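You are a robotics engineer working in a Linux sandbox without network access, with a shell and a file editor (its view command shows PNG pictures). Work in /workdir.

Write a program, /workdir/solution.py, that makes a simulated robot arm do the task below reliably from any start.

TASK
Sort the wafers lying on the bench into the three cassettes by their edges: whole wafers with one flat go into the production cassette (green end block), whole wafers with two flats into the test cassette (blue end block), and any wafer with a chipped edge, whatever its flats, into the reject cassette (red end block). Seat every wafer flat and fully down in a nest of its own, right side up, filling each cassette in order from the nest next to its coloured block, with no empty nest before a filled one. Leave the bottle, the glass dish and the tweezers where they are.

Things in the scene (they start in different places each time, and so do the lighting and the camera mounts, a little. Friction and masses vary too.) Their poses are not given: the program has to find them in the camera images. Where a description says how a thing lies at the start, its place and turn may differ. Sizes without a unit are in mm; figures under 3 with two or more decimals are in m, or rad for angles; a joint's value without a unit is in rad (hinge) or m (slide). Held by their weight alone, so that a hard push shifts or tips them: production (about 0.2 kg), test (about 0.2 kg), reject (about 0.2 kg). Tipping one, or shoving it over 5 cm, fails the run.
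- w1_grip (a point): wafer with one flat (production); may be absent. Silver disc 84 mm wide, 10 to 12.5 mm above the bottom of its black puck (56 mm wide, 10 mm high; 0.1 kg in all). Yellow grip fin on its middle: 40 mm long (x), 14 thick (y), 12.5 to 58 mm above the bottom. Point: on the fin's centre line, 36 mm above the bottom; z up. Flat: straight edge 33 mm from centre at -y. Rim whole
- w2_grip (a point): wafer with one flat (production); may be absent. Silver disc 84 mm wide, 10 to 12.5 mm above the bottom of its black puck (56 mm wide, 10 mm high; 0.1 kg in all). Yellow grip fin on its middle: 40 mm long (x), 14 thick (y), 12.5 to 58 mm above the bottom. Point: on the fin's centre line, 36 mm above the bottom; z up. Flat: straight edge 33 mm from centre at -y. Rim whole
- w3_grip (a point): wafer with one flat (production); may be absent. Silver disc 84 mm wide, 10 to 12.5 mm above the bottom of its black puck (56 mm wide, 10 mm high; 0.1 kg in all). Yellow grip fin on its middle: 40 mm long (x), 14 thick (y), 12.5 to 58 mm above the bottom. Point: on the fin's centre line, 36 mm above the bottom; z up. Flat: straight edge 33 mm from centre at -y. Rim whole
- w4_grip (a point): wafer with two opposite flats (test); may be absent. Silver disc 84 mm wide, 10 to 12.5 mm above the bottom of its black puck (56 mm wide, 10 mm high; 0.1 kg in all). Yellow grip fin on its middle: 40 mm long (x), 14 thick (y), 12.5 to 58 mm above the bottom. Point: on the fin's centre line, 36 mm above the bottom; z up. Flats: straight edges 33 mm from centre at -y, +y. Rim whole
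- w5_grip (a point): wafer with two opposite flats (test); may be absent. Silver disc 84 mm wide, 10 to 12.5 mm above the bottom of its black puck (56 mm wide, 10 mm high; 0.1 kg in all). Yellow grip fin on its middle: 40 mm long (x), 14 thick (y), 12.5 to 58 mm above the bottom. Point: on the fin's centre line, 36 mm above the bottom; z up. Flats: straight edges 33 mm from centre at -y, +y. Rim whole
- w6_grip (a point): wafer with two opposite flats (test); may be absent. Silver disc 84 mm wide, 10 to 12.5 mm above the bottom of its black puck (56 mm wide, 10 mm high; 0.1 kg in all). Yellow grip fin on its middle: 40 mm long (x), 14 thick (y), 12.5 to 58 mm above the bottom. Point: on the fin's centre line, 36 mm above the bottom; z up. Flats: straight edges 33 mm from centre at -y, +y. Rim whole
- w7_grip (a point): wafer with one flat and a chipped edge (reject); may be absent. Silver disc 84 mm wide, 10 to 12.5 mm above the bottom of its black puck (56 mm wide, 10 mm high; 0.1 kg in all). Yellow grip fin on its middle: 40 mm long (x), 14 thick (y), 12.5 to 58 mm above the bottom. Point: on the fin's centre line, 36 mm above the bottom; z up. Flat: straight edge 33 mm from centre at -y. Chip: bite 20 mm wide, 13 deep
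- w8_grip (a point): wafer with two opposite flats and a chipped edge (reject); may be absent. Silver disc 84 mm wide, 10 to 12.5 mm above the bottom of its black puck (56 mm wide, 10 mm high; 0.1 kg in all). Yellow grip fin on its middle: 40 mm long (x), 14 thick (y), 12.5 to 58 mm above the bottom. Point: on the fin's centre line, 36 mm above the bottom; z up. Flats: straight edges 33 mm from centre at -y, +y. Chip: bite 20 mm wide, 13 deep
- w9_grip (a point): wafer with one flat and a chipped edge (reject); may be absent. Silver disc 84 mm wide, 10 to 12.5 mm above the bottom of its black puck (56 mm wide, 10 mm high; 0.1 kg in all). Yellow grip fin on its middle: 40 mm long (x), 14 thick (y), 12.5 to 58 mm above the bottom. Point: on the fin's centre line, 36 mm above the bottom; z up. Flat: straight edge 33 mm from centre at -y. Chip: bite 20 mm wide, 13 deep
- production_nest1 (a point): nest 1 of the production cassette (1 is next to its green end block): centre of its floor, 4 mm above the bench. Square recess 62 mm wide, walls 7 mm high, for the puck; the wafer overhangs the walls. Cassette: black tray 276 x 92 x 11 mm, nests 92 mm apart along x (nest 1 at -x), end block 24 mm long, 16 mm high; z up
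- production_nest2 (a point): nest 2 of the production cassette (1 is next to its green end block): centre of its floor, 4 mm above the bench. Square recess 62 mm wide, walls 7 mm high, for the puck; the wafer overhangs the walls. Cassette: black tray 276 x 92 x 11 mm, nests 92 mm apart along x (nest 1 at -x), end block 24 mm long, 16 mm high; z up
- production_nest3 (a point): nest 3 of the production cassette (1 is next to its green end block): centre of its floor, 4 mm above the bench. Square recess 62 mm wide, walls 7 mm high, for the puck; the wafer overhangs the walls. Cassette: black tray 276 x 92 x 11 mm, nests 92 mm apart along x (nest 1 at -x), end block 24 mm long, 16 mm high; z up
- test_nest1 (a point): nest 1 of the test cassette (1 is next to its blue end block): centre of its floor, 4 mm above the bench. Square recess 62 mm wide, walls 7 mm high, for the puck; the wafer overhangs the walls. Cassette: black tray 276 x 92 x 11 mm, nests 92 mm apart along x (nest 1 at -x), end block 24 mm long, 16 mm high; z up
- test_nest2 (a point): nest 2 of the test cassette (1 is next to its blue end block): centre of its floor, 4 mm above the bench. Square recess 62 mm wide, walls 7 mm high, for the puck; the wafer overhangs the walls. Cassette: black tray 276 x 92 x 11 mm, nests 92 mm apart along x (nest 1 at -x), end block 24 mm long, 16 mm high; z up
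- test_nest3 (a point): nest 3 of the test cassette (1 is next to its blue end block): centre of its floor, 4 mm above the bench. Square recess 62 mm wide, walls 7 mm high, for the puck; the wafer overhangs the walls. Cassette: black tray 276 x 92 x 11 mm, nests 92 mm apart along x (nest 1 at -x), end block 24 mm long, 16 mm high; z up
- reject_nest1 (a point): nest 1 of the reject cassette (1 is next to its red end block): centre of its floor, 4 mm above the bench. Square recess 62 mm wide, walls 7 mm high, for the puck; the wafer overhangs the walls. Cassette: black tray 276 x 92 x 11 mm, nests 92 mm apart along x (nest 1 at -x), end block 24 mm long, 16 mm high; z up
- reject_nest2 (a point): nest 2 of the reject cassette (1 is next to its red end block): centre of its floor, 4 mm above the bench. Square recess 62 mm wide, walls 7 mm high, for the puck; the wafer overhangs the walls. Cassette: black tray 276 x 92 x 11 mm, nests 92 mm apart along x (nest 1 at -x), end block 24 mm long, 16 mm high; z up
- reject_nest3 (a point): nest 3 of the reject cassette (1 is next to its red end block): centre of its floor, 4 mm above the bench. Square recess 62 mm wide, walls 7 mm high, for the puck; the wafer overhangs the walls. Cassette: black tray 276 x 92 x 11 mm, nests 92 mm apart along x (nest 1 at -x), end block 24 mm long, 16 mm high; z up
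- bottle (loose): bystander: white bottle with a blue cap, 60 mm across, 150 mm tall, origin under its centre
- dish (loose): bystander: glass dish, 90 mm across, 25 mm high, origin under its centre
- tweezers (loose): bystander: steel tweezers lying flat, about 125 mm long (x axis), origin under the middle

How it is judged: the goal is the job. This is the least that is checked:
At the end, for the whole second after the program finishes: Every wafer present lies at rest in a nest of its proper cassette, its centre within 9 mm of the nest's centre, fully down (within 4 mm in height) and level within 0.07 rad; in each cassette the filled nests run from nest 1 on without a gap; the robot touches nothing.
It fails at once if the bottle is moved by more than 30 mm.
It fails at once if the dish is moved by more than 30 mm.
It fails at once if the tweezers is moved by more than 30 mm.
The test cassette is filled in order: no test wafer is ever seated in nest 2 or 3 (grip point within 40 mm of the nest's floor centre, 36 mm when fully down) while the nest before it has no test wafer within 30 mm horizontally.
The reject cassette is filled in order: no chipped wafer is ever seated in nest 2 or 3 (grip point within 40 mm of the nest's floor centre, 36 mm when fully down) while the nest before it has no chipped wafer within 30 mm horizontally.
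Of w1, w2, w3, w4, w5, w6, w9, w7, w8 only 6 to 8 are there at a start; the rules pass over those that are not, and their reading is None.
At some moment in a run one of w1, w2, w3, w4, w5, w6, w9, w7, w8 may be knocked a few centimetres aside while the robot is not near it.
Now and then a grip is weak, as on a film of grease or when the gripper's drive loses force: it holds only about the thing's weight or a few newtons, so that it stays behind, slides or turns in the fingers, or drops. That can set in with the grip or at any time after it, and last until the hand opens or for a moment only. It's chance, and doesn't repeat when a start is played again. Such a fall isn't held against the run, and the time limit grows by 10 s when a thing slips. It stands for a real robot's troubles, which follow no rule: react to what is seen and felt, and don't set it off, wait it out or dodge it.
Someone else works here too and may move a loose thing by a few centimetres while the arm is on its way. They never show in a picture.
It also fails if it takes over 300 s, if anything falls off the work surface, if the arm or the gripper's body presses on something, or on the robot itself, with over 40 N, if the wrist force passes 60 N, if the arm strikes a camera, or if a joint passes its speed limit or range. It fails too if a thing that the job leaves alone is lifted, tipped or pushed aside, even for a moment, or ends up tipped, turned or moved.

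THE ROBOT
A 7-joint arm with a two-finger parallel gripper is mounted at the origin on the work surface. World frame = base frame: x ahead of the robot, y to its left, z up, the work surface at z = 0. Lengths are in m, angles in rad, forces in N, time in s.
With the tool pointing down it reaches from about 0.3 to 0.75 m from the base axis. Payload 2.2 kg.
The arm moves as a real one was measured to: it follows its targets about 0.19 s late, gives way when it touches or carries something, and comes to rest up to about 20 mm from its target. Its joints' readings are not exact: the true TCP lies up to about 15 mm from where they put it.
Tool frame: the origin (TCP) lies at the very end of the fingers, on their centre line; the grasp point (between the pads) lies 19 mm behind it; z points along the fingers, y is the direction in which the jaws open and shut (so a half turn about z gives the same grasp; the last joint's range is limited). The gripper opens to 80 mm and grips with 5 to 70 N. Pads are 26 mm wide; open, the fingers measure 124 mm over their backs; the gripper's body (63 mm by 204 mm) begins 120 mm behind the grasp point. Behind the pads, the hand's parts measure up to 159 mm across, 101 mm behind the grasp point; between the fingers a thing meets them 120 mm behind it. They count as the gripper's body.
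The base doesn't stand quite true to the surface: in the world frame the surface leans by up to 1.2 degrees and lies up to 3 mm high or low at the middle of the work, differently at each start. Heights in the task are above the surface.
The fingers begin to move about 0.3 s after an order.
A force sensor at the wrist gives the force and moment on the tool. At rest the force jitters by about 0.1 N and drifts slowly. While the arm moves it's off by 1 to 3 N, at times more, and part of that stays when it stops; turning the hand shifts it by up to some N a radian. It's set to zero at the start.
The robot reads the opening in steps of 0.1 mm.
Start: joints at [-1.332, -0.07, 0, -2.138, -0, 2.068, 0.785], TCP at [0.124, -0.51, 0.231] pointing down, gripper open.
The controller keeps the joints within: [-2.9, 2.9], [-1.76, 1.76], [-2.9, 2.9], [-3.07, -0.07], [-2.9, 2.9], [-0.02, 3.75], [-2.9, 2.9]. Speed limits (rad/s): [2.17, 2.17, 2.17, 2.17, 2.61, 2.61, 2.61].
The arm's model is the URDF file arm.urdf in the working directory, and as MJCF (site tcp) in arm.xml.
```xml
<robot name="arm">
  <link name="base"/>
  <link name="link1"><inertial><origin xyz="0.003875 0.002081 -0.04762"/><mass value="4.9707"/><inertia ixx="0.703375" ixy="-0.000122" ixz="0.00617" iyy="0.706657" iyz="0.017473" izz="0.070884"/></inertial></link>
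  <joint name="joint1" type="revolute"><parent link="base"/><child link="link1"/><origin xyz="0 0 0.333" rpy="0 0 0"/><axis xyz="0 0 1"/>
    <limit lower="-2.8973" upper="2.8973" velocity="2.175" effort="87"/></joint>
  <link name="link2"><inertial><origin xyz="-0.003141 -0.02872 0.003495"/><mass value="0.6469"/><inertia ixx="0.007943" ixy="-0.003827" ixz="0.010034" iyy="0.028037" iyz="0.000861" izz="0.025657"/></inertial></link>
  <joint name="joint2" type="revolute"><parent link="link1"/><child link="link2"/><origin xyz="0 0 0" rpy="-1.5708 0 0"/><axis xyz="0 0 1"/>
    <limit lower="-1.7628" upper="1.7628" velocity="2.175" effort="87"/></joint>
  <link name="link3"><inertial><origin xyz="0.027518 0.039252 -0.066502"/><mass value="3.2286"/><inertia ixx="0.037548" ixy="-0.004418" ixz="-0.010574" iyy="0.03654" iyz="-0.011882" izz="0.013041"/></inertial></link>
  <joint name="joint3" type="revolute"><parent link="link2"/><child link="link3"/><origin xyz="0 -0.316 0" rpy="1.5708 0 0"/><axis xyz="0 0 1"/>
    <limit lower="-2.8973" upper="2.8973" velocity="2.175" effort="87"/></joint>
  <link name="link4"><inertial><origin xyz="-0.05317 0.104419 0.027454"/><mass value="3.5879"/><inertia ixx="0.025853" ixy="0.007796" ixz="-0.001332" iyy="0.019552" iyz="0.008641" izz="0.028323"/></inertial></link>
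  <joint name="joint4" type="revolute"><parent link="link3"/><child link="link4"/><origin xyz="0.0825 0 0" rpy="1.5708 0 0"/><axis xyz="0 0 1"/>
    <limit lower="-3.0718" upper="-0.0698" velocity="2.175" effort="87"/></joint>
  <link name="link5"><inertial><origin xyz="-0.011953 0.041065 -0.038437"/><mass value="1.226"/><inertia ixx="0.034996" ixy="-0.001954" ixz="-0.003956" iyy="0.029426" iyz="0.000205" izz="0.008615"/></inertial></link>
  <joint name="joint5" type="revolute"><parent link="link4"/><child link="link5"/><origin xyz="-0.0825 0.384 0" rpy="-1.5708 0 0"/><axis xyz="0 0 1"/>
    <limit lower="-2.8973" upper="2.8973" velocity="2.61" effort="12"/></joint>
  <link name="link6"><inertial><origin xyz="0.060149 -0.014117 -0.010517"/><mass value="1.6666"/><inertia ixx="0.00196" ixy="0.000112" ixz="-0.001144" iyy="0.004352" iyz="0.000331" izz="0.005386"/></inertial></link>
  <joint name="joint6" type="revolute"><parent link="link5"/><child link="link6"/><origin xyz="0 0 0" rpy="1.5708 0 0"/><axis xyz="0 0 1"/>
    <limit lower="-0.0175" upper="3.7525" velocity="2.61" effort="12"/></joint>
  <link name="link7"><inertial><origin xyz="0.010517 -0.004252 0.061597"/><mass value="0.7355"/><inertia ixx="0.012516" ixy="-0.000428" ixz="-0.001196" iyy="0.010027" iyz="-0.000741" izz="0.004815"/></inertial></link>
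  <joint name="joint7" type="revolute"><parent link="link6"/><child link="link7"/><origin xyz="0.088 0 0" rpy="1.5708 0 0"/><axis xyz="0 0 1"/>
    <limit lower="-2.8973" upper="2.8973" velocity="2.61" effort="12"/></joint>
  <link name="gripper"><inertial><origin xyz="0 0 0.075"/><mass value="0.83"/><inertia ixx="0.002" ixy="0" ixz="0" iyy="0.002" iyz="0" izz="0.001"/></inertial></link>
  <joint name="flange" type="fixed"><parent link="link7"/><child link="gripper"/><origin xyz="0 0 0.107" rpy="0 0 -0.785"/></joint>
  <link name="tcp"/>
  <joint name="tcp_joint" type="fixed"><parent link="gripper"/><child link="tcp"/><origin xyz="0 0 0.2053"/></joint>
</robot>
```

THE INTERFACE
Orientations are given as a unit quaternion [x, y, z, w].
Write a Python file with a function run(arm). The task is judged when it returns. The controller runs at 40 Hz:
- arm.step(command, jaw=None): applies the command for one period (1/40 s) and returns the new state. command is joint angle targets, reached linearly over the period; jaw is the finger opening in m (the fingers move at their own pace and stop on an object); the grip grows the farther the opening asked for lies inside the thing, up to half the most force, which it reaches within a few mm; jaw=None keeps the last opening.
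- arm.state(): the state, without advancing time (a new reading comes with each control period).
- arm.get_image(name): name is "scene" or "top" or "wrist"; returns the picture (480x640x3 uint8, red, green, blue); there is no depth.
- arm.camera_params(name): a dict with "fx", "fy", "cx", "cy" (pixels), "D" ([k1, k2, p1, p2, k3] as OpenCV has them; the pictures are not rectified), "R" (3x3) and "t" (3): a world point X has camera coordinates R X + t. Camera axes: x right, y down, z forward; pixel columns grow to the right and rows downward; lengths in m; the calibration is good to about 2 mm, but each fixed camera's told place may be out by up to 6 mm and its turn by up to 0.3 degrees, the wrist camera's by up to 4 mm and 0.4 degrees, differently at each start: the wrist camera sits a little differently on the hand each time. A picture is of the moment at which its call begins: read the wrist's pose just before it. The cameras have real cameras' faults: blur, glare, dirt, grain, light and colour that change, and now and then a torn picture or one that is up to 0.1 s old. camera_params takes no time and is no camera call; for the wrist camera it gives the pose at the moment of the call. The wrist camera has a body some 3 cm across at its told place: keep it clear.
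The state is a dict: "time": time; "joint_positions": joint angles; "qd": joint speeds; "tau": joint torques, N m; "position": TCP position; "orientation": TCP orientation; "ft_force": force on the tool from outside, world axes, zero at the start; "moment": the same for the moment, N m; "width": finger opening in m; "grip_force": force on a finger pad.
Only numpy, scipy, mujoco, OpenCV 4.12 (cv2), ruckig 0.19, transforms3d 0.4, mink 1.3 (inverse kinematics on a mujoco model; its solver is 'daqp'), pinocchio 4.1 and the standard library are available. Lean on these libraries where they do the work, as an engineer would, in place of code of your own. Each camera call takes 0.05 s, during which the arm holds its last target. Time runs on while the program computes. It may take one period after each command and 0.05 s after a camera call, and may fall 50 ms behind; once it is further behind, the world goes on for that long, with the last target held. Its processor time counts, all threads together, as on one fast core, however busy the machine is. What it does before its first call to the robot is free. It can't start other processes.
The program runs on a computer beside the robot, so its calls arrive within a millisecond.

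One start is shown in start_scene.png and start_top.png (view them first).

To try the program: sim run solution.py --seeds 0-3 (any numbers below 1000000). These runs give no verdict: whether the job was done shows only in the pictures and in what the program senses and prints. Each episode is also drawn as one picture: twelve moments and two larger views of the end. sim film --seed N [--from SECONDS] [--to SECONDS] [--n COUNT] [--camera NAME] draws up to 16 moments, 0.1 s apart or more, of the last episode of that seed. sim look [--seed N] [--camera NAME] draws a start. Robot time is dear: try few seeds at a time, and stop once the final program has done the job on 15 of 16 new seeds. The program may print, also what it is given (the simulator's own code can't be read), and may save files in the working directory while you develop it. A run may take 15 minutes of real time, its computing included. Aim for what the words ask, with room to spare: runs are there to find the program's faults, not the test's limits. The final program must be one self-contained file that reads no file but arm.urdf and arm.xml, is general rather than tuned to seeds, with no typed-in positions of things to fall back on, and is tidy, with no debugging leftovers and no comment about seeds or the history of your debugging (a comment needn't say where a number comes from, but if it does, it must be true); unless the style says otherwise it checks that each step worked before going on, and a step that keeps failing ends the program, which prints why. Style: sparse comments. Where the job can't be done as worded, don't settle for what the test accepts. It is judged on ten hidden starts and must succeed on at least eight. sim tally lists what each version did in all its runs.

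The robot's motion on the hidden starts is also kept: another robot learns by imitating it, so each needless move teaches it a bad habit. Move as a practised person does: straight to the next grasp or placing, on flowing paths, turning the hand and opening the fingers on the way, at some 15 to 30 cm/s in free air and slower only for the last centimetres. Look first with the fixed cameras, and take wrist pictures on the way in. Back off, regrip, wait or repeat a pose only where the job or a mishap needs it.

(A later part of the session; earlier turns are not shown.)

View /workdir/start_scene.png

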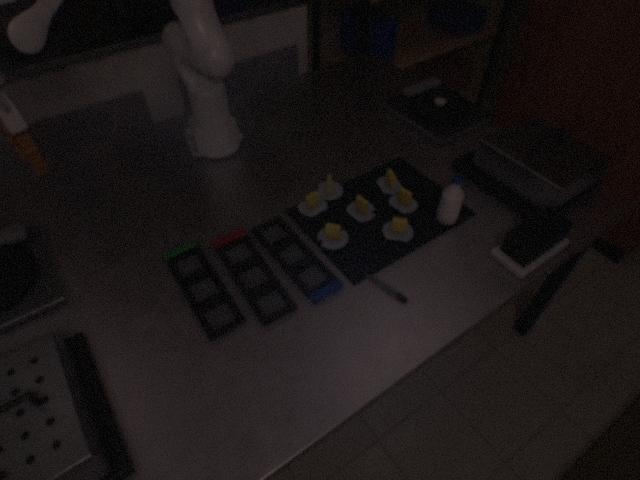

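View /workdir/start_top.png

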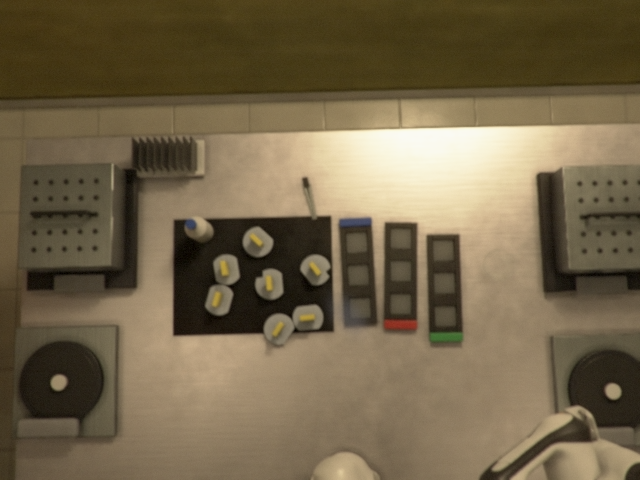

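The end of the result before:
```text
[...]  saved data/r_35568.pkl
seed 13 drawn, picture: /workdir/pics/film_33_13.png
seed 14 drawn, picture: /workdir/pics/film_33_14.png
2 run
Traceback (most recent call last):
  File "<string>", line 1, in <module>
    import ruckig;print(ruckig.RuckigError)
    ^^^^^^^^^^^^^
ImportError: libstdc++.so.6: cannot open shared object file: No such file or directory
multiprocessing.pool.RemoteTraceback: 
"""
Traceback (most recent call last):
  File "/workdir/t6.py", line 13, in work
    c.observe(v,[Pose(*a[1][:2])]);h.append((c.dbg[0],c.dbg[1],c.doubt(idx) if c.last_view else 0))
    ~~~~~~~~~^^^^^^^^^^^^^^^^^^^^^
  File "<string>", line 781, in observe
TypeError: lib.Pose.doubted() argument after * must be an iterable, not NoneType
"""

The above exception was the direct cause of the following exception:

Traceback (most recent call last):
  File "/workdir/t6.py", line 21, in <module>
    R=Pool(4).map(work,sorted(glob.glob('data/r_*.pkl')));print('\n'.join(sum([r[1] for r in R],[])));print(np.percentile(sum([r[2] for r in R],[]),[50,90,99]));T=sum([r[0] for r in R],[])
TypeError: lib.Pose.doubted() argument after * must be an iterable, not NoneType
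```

```bash
cd /workdir; python3 -c "import numpy,cv2,ruckig;print(ruckig.RuckigError)"; python3 show.py 260341 80:90;python3 show.py 260341 126:136; python3 show.py 35568 68:78; python3 show.py 260341 11 84 130; cp m.png m2.png; python3 show.py 35568 73 172 185 212 304 376;python3 -c "
import cv2,numpy as np;cv2.imwrite('m.png',np.vstack([cv2.imread('m2.png'),cv2.imread('m.png')]))"
```

View /workdir/m.png

View /workdir/m3.png

```text
<class 'ruckig.RuckigError'>
80 22.40 H 0.80 [-0.83  2.83 25.95] [ 0. -0.] w 12.0 g 35 [572.44 -51.94   9.18] [-0.25 -0.13] 1.4 met 0.85 0.87 far 107.9 above 86.5
81 22.60 H 0.81 [-0.82  2.8  25.98] [ 0. -0.] w 12.0 g 35 [572.49 -52.43   9.02] [-0.22 -0.14] 1.4 met 0.86 0.87 far 51.0 above 86.5
82 22.80 H 0.65 [ 2.21  4.09 48.36] [-0.15  0.  ] w 18.7 g 0 [572.29 -52.7    8.46] [-0.22 -0.13] 1.5 met 0.89 0.53 far 12.5 above 82.6
83 23.00 H 0.46 [ 2.21  4.09 48.36] [-0.15  0.  ] w 6.7 g 0 [571.99 -52.86   7.89] [-0.23 -0.1 ] 1.5 met 0.82 0.36 far 2.1 above 41.4
84 23.20 W rel [12.  1. 65.] [469.22 -53.55   8.42] [-0.35  0.06] 165.4 met 0.29 [0. 0.] -1.00 False
88 25.57 W rel [ 1. 49. 91.] [479.95 -97.77  17.86] [-0.06  0.13] -179.2 met 0.89 [-0.88  0.56] 0.57 True
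89 25.77 W rel [ 1. 49. 95.] [480.05 -98.12  18.59] [0.02 0.76] -179.5 met 0.92 [-1.73  1.13] 0.68 True
126 35.15 H 0.95 [-0.99  2.6  25.58] [0.01 0.  ] w 12.1 g 35 None None far 172.5 above 89.1
127 35.35 H 0.93 [-1.    2.57 25.63] [0.01 0.01] w 12.1 g 35 [570.11 -51.02   8.91] [-0.45  0.26] 1.6 met 0.96 1.32 far 119.8 above 88.3
128 35.55 H 0.88 [-1.01  2.56 25.69] [0.01 0.01] w 12.1 g 35 [570.18 -51.48   8.67] [-0.41  0.25] 1.6 met 0.93 0.92 far 68.4 above 86.7
129 35.75 H 0.86 [-1.07  2.56 25.7 ] [0.01 0.01] w 13.0 g 17 [570.11 -51.84   8.23] [-0.43  0.28] 1.6 met 0.91 0.66 far 27.3 above 87.2
130 35.95 H 0.48 [-1.07  2.56 25.7 ] [0.01 0.01] w 19.1 g 0 [569.82 -52.4    7.47] [-0.4   0.28] 1.6 met 0.86 0.32 far 1.6 above 84.3
131 36.15 W rel [23.  7. 83.] [549.05 -58.24   9.95] [-1.28 -0.24] 123.2 met 0.72 [0.57 0.27] -0.51 False
132 36.35 W rel [21.  2. 59.] [553.09 -53.8    9.98] [-0.16  0.15] 108.7 met 0.73 [0.15 0.43] -0.48 False
68 19.40 H 0.77 [ 0.34  1.58 25.76] [-0.  0.] w 12.1 g 35 [571.19 -56.59   8.68] [-0.58  0.46] -3.1 met 0.79 1.49 far 116.0 above 81.2
69 19.60 H 0.77 [ 0.34  1.56 25.85] [-0.  0.] w 12.1 g 35 [571.51 -57.81   7.69] [-0.65  0.54] -3.1 met 0.79 1.19 far 63.5 above 84.2
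70 19.80 H 0.79 [ 0.32  1.55 25.85] [-0.  0.] w 13.1 g 16 [571.67 -58.45   6.28] [-0.93  0.76] -2.9 met 0.74 0.71 far 19.5 above 83.1
71 20.00 H 0.45 [ 0.32  1.55 25.85] [-0.  0.] w 19.1 g 0 [571.47 -58.52   6.1 ] [-0.99  0.84] -2.9 met 0.71 0.32 far 3.7 above 73.9
72 20.20 W rel [-8.  2. 66.] [485.06 -53.63  12.13] [-4.15 -0.22] 70.0 met 0.67 [0.51 0.63] 0.55 True
76 24.05 W rel [-101.  159.  160.] [522.96 -64.34   4.84] [ 0.94 -3.53] 140.6 met 0.62 [-0.06  0.  ] 0.30 False
77 24.25 W rel [-77. 105. 150.] [523.13 -60.4    4.63] [ 0.07 -5.25] 162.8 met 0.60 [0.11 0.  ] -0.26 False
```

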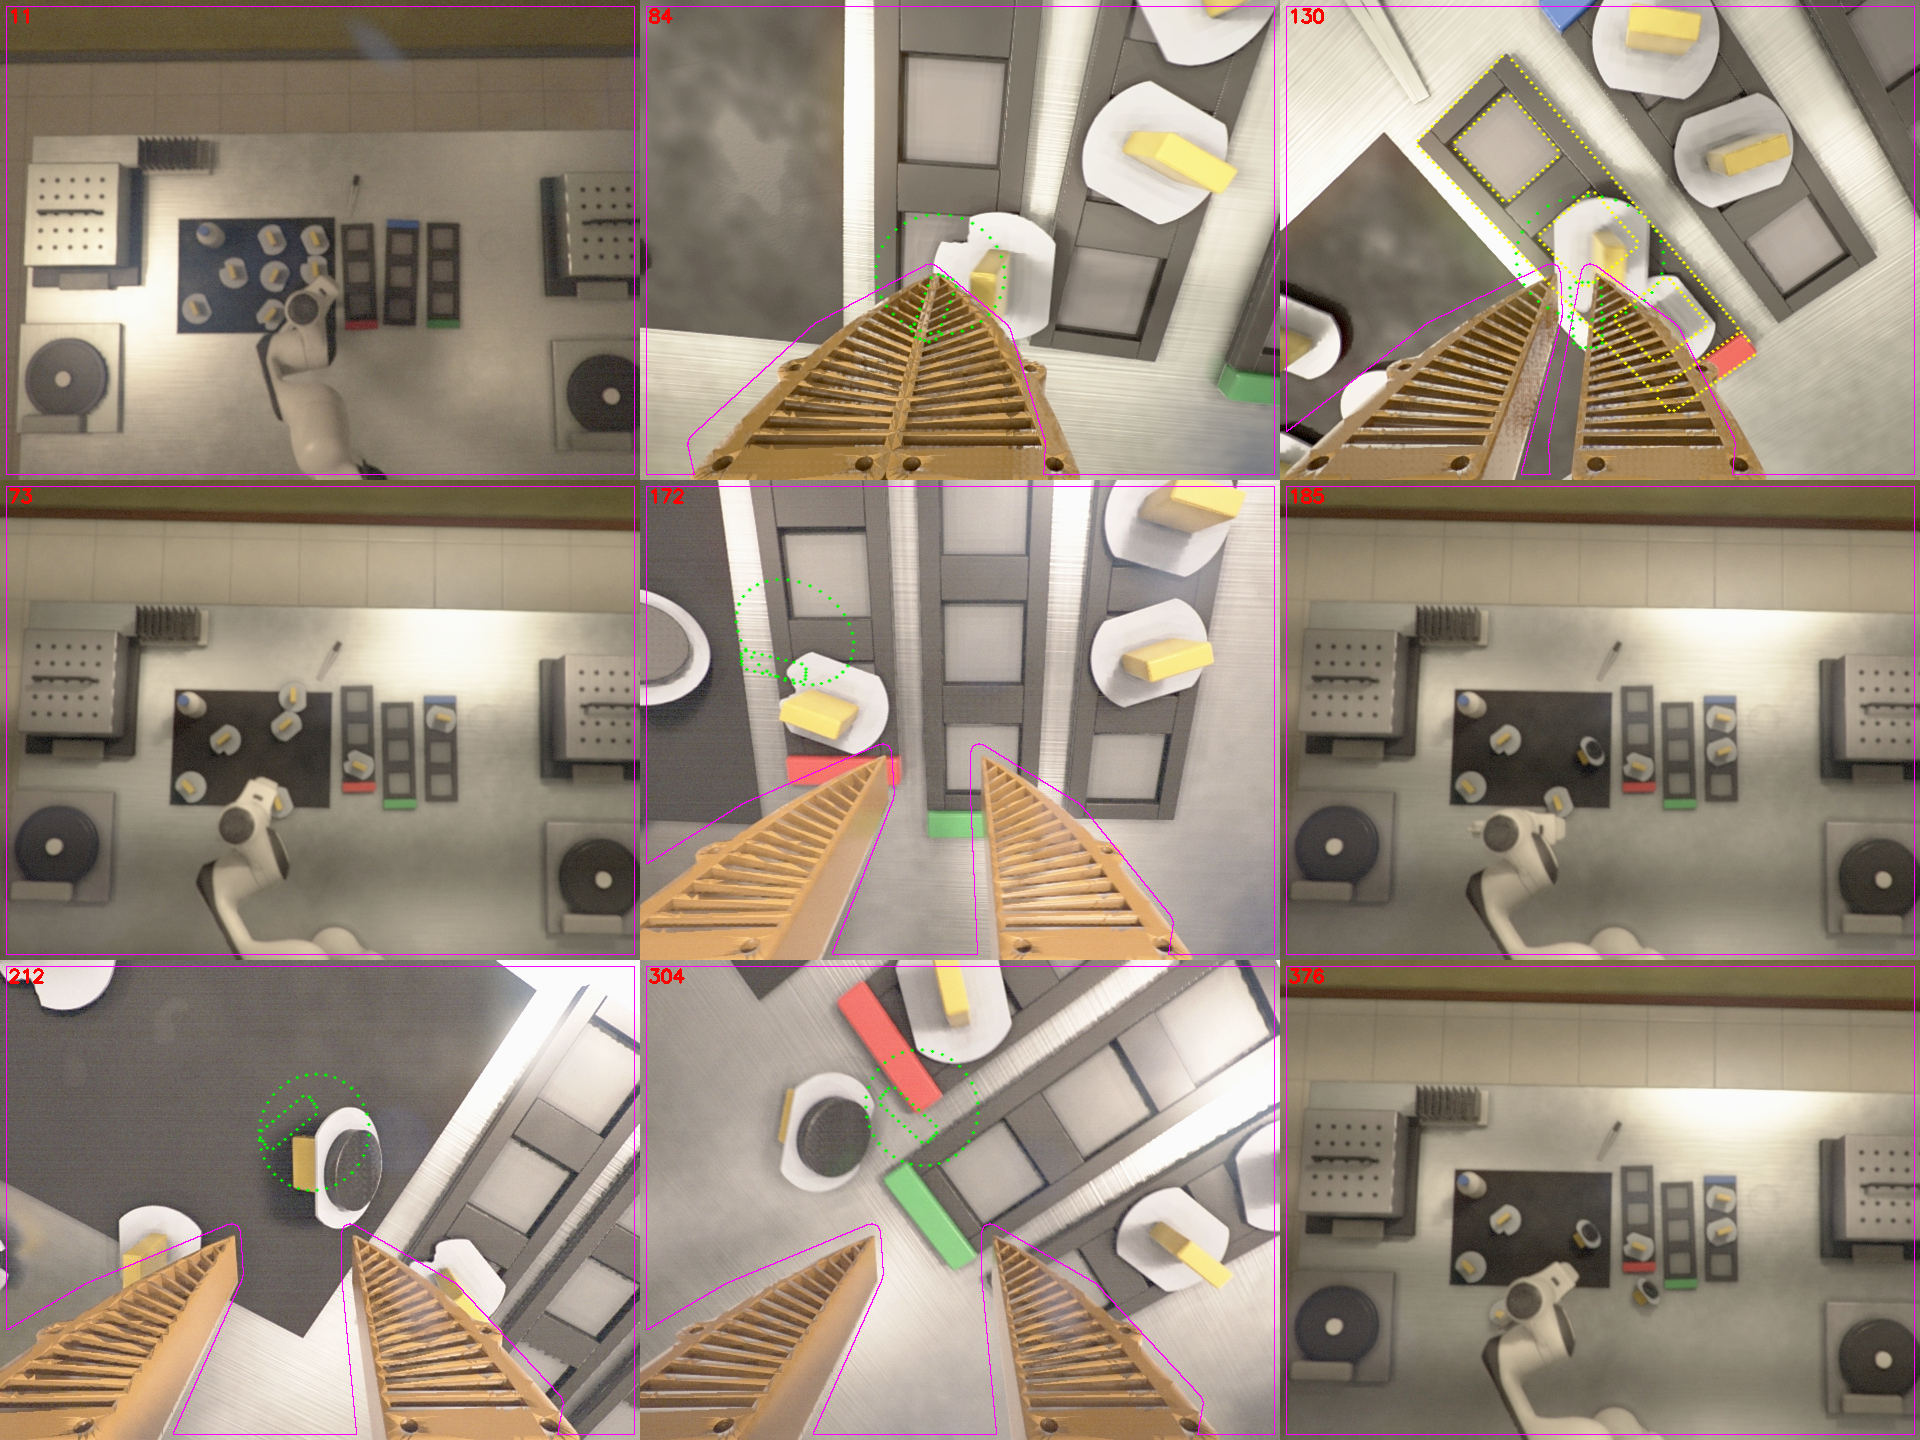

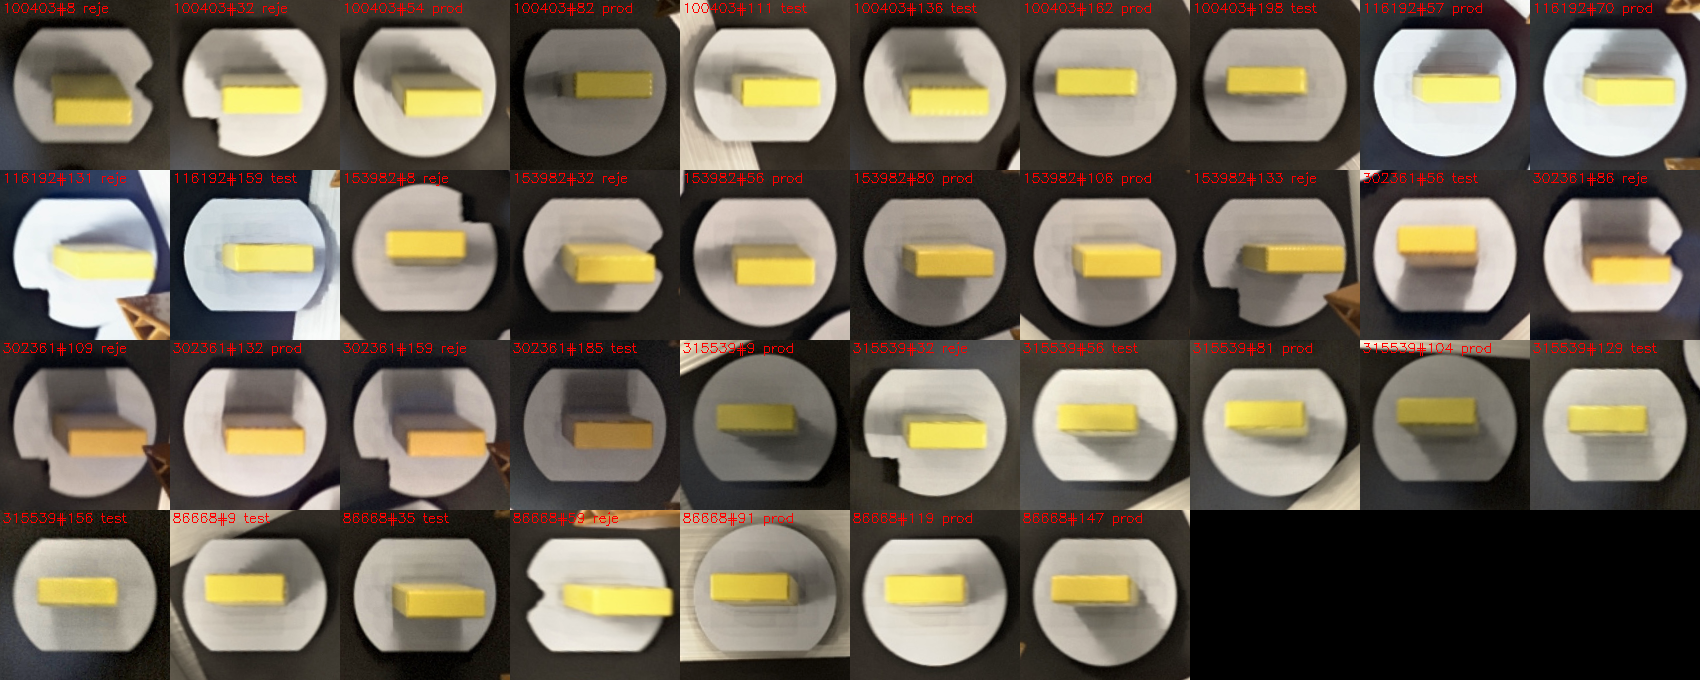

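```bash
cd /workdir; cat > t10.py <<'E'
from t3 import *
T=[]
for f,v in tops():
    if f.endswith(('260341.pkl#11','260341.pkl#65','302361.pkl#59')):
        F=find_fins(v,balanced(v));T.append(draw(v,[(Pose([*x.xy,0.04],np.eye(3))(RIM.points[::4]),(0,0,255)) for x in F],k=2)[300:900,200:1280])
        for x in F: 
            if x.contrast<.4: print(f,x)
tile(T,1)
E
cp data/old/r_302361.pkl data/; python3 t10.py; rm data/r_302361.pkl
```

View /workdir/m.png

```text
data/r_260341.pkl#11 Blob(xy=array([0.42, 0.61]), yaw=np.float64(-2.881957360842885), length=np.float64(0.05357121358849055), width=np.float64(0.022429373061144998), contrast=np.float32(0.2451222), light=array([1.35, 1.39, 1.48], dtype=float32))
data/r_260341.pkl#65 Blob(xy=array([0.41, 0.61]), yaw=np.float64(-2.8921423817999328), length=np.float64(0.05345814761742577), width=np.float64(0.01970339269279706), contrast=np.float32(0.2241658), light=array([1.31, 1.35, 1.43], dtype=float32))
data/r_302361.pkl#59 Blob(xy=array([0.29, 0.74]), yaw=np.float64(3.0035593415702215), length=np.float64(0.03347710729671304), width=np.float64(0.015058225712462054), contrast=np.float32(0.21451831), light=array([1.16, 1.2 , 1.22], dtype=float32))
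```

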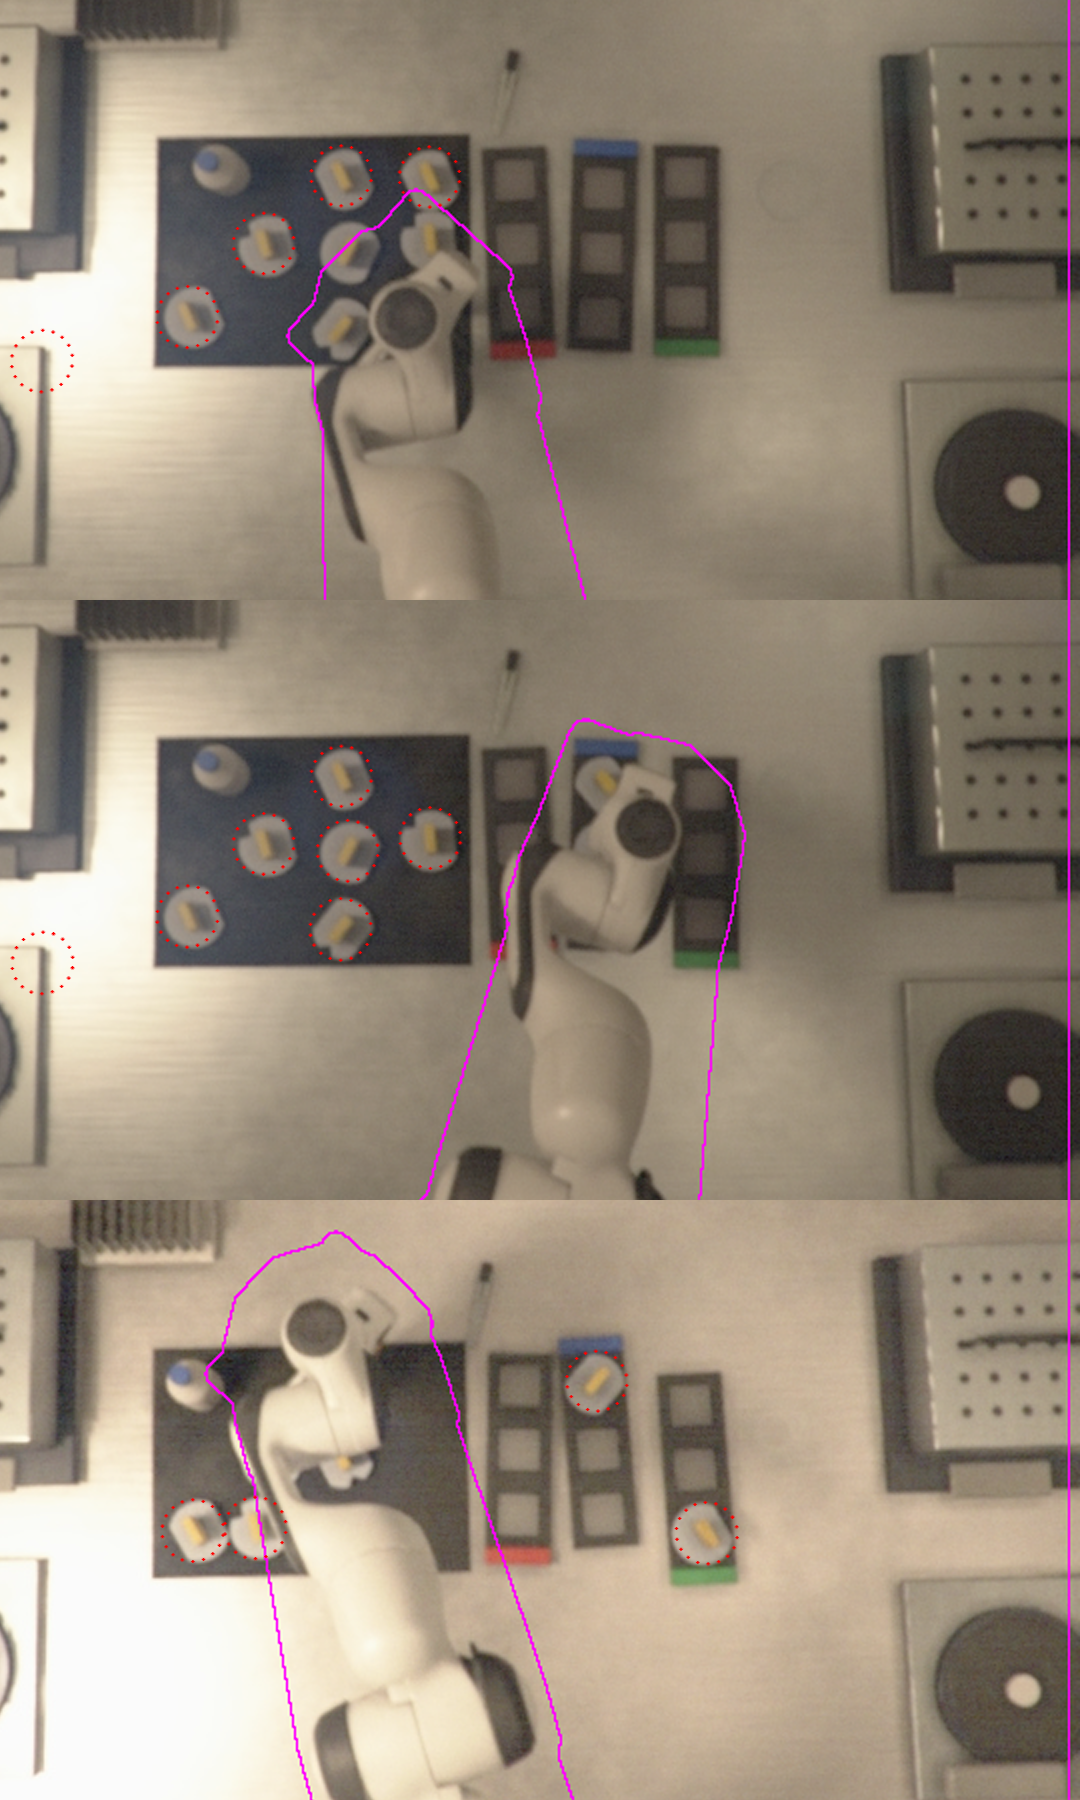

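```bash
cd /workdir; python3 - <<'E'
from ed import *
edit('e_vision.py',
('''"""The top picture in units of the bench's colour."""''','''"""The top picture in units of the bench's colour, with burnt-out areas kept white."""'''),
("""    return cv2.transform(view.rgb, np.diag(1 / (1 + np.median(bench[order[210:450]], axis=0))))""",
"""    gains = 1 / (1 + np.median(bench[order[210:450]], axis=0))
    return np.minimum(cv2.transform(view.rgb, np.diag(gains)), 255 * gains.min())"""),
("if xy[0] > 0.1 and 0.22 <","if xy[0] > 0.1 and abs(xy[1]) < 0.6 and 0.22 <"),
("f.light[0] > 0.85 * f.light[2]","f.light[0] + 0.3 * f.contrast > f.light[2]"),
("def lean_to_fin(",'''def has_fin(view, pose):
    """Whether the picture is yellower where this pose puts the fin's top than on the disc."""
    top = line([0, 0, FIN_TOP], [0, 1, 0], 0.014, 7).points
    pixels = view.project(pose(np.r_[top, RIM.points[::4] * [0.66, 0.66, 1]]))
    yellow = np.where(sample(view.hidden, pixels), np.nan, yellowness(sample(view.rgb, pixels)))
    if np.isnan(yellow[:7]).all() or np.isnan(yellow[7:]).all():
        return False
    return np.nanmedian(yellow[:7]) - np.nanmedian(yellow[7:]) > 0.1


def lean_to_fin('''),
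("""def fins_near_hand(""","""def yellowness(rgb):
    r, g, b = np.moveaxis(rgb, -1, 0)
    return (np.minimum(r, g) - b) / (np.maximum(r, g) + 25)


def fins_near_hand("""),
("""    r, g, b = cv2.split(rgb)
    yellow = (np.minimum(r, g) - b) / (np.maximum(r, g) + 25)
""","""    yellow = yellowness(rgb)
"""),("            if met > 0.55:","            if met > (0.65 if self.upset else 0.55) and has_fin(view, apparent):"),
("        self.tries = 0\n","        self.tries = self.failed_looks = 0\n"))
between('f_job.py',"        deadline, arrived, seen, closing","            if far < 0.2 and not closing",'''        deadline, arrived, seen = robot.time + 10, None, -np.inf
        lowering = closing = False
        while robot.time < deadline:
            goal = self.grasp_for(wafer)
            miss = np.abs((robot.position - goal.p) @ robot.rotation)
            far, above = apart(robot.position, goal.p), robot.position[2] - goal.p[2]
            arrived = (arrived or robot.time) if far < 0.035 and abs(robot.yaw - goal.yaw) < 0.2 else None
            waited = robot.time - arrived if arrived else 0
            if min(waited, robot.time - seen) > 1.8:
                return False
            if lowering and above < 0.06 and far < 0.03 and robot.push() > 9:
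                print("The fingers met something on the way down.")
                return False
            if closing and above < 0.004:
                return True

            opening = np.clip(2 * (self.bottle_gap(goal.p) - 0.066), 0.03, OPENING)
            if above > 0.06 or not lowering:
                lowering = (robot.time - seen < 0.7 and (wafer.classified or waited > 1.2)
                            and robot.state["width"] > opening - 0.01)
            lined_up = miss[0] < 0.008 and miss[1] < 0.006 and abs(wrap(yaw_of(robot.rotation) - goal.yaw)) < 0.1
            closing = closing or lowering and lined_up and above < 0.032
            robot.jaw = 0.0 if closing else opening
            if lowering:
                self.steer(goal, lowest=-np.inf if closing or miss[1] < 0.012 and far < 0.03 else goal.p[2] + 0.045)
            else:
                self.steer(from_behind(goal), lowest=np.inf)
''')
edit('f_job.py',("""        self.let_go()
        self.stand_back(wafer.pose.p)
        wafer.upset = True
""","""        self.robot.set_height(self.robot.position[2])
        self.let_go()
        self.stand_back(wafer.pose.p)
        wafer.upset = True
        wafer.failed_looks += 1
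"""),("wafer.tries >= 2 and not wafer.sighted","wafer.failed_looks >= 2 + wafer.sighted"))
s=open('t6.py').read().replace("c=Cassette(0);","c=Cassette(0);c.spread=(.012,.007,.015,.012);");open('t6.py','w').write(s)
E
cat > t11.py <<'E'
from t3 import *
import lib
D=pickle.load(open('data/chips.pkl','rb'));bad=n=0
for i,(k,d) in enumerate(D.items()):
    lib.TWIST=0 if i<27 else .025;r=[has_fin(mkview(pic),Pose(*p)) for pic,p in d['frames']];n+=len(r);bad+=len(r)-sum(r)
    if not all(r[-4:]): print(k,np.array(r,int))
print(bad,n)
for f,v in tops():
    rgb=balanced(v);F=find_fins(v,rgb)
    if '/s' in f: print(f[5:8],len(F),'%.2f'%min(x.contrast for x in F),find_bottle(v,rgb,None),sum(bool(find_cassette(v,rgb,c,v.hidden,None)) for c in range(3)),end='; ')
    for x in F:
        if x.contrast<.28 or abs(x.xy[1])>.5: print(f,x.xy,'%.2f'%x.contrast,x.light)
E
mv data/old/r_* data/; python3 t11.py; mv data/r_35568.pkl data/r_260341.pkl data/r_195383.pkl data/r_60790.pkl data/old; OMP_NUM_THREADS=1 python3 t6.py | grep -v '^  '; python3 mot.py 315539 0 33
```

View /workdir/m2.png

```text
116192#124 [0 1 1 1]
26 501
s00 6 0.31 [0.67 0.38] 3; s01 8 0.59 [0.68 0.41] 3; s02 8 0.54 [0.68 0.38] 3; s03 8 0.48 [0.66 0.37] 3; s04 7 0.44 [0.64 0.34] 3; s05 7 0.44 [0.7 0.4] 3; s06 7 0.54 [0.68 0.37] 3; s07 6 0.53 [0.68 0.39] 3; s08 6 0.46 [0.67 0.37] 3; s09 8 0.48 [0.67 0.4 ] 3; s10 8 0.63 [0.68 0.39] 3; s11 7 0.34 [0.66 0.4 ] 3; s12 6 0.54 [0.7  0.39] 3; s13 8 0.38 [0.68 0.37] 3; s14 8 0.49 [0.67 0.41] 3; s15 6 0.55 [0.67 0.42] 3; data/r_153982.pkl#35 [ 0.11 -0.59] 0.41 [2.2  2.31 2.31]
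data/r_153982.pkl#48 [ 0.11 -0.59] 0.44 [2.35 2.45 2.45]
data/r_153982.pkl#71 [ 0.1  -0.59] 0.41 [2.27 2.38 2.38]
data/r_153982.pkl#83 [ 0.1  -0.59] 0.37 [2.06 2.16 2.16]
data/r_153982.pkl#97 [ 0.11 -0.59] 0.41 [2.24 2.35 2.35]
data/r_153982.pkl#109 [ 0.1  -0.59] 0.39 [2.07 2.17 2.17]
data/r_153982.pkl#121 [ 0.11 -0.59] 0.40 [2.21 2.32 2.32]
data/r_153982.pkl#153 [ 0.11 -0.59] 0.44 [2.23 2.33 2.33]
data/r_153982.pkl#157 [ 0.11 -0.59] 0.41 [2.14 2.25 2.25]
data/r_315539.pkl#35 [ 0.43 -0.04] 0.24 [1.18 1.22 1.13]
data/r_315539.pkl#59 [ 0.43 -0.15] 0.24 [1.15 1.18 1.04]
data/r_315539.pkl#132 [ 0.43 -0.15] 0.28 [1.14 1.17 1.02]
data/r_100403.pkl 216 nest 2 [0.   0.16 3.21 0.05 0.06 0.12 0.05]
data/r_116192.pkl 146 nest 2 [0.01 0.02 6.49 0.01 0.01 0.   0.04]
data/r_302361.pkl 201 nest 2 [0.22 0.17 0.06 1.17 1.08 0.13 0.06]
data/r_315539.pkl 70 nest 0 [ 0.    0.03  0.31  0.01 33.37  4.09  0.02]
data/r_315539.pkl 145 nest 1 [0.03 0.02 0.17 0.14 2.16 0.15 2.32]
data/r_315539.pkl 172 nest 2 [0.09 0.58 0.86 0.92 0.12 0.34 1.27]
data/r_86668.pkl 166 nest 2 [ 0.83  2.12  1.1  56.58  0.28  1.44  0.47]
[0.02 0.23 4.02]
```

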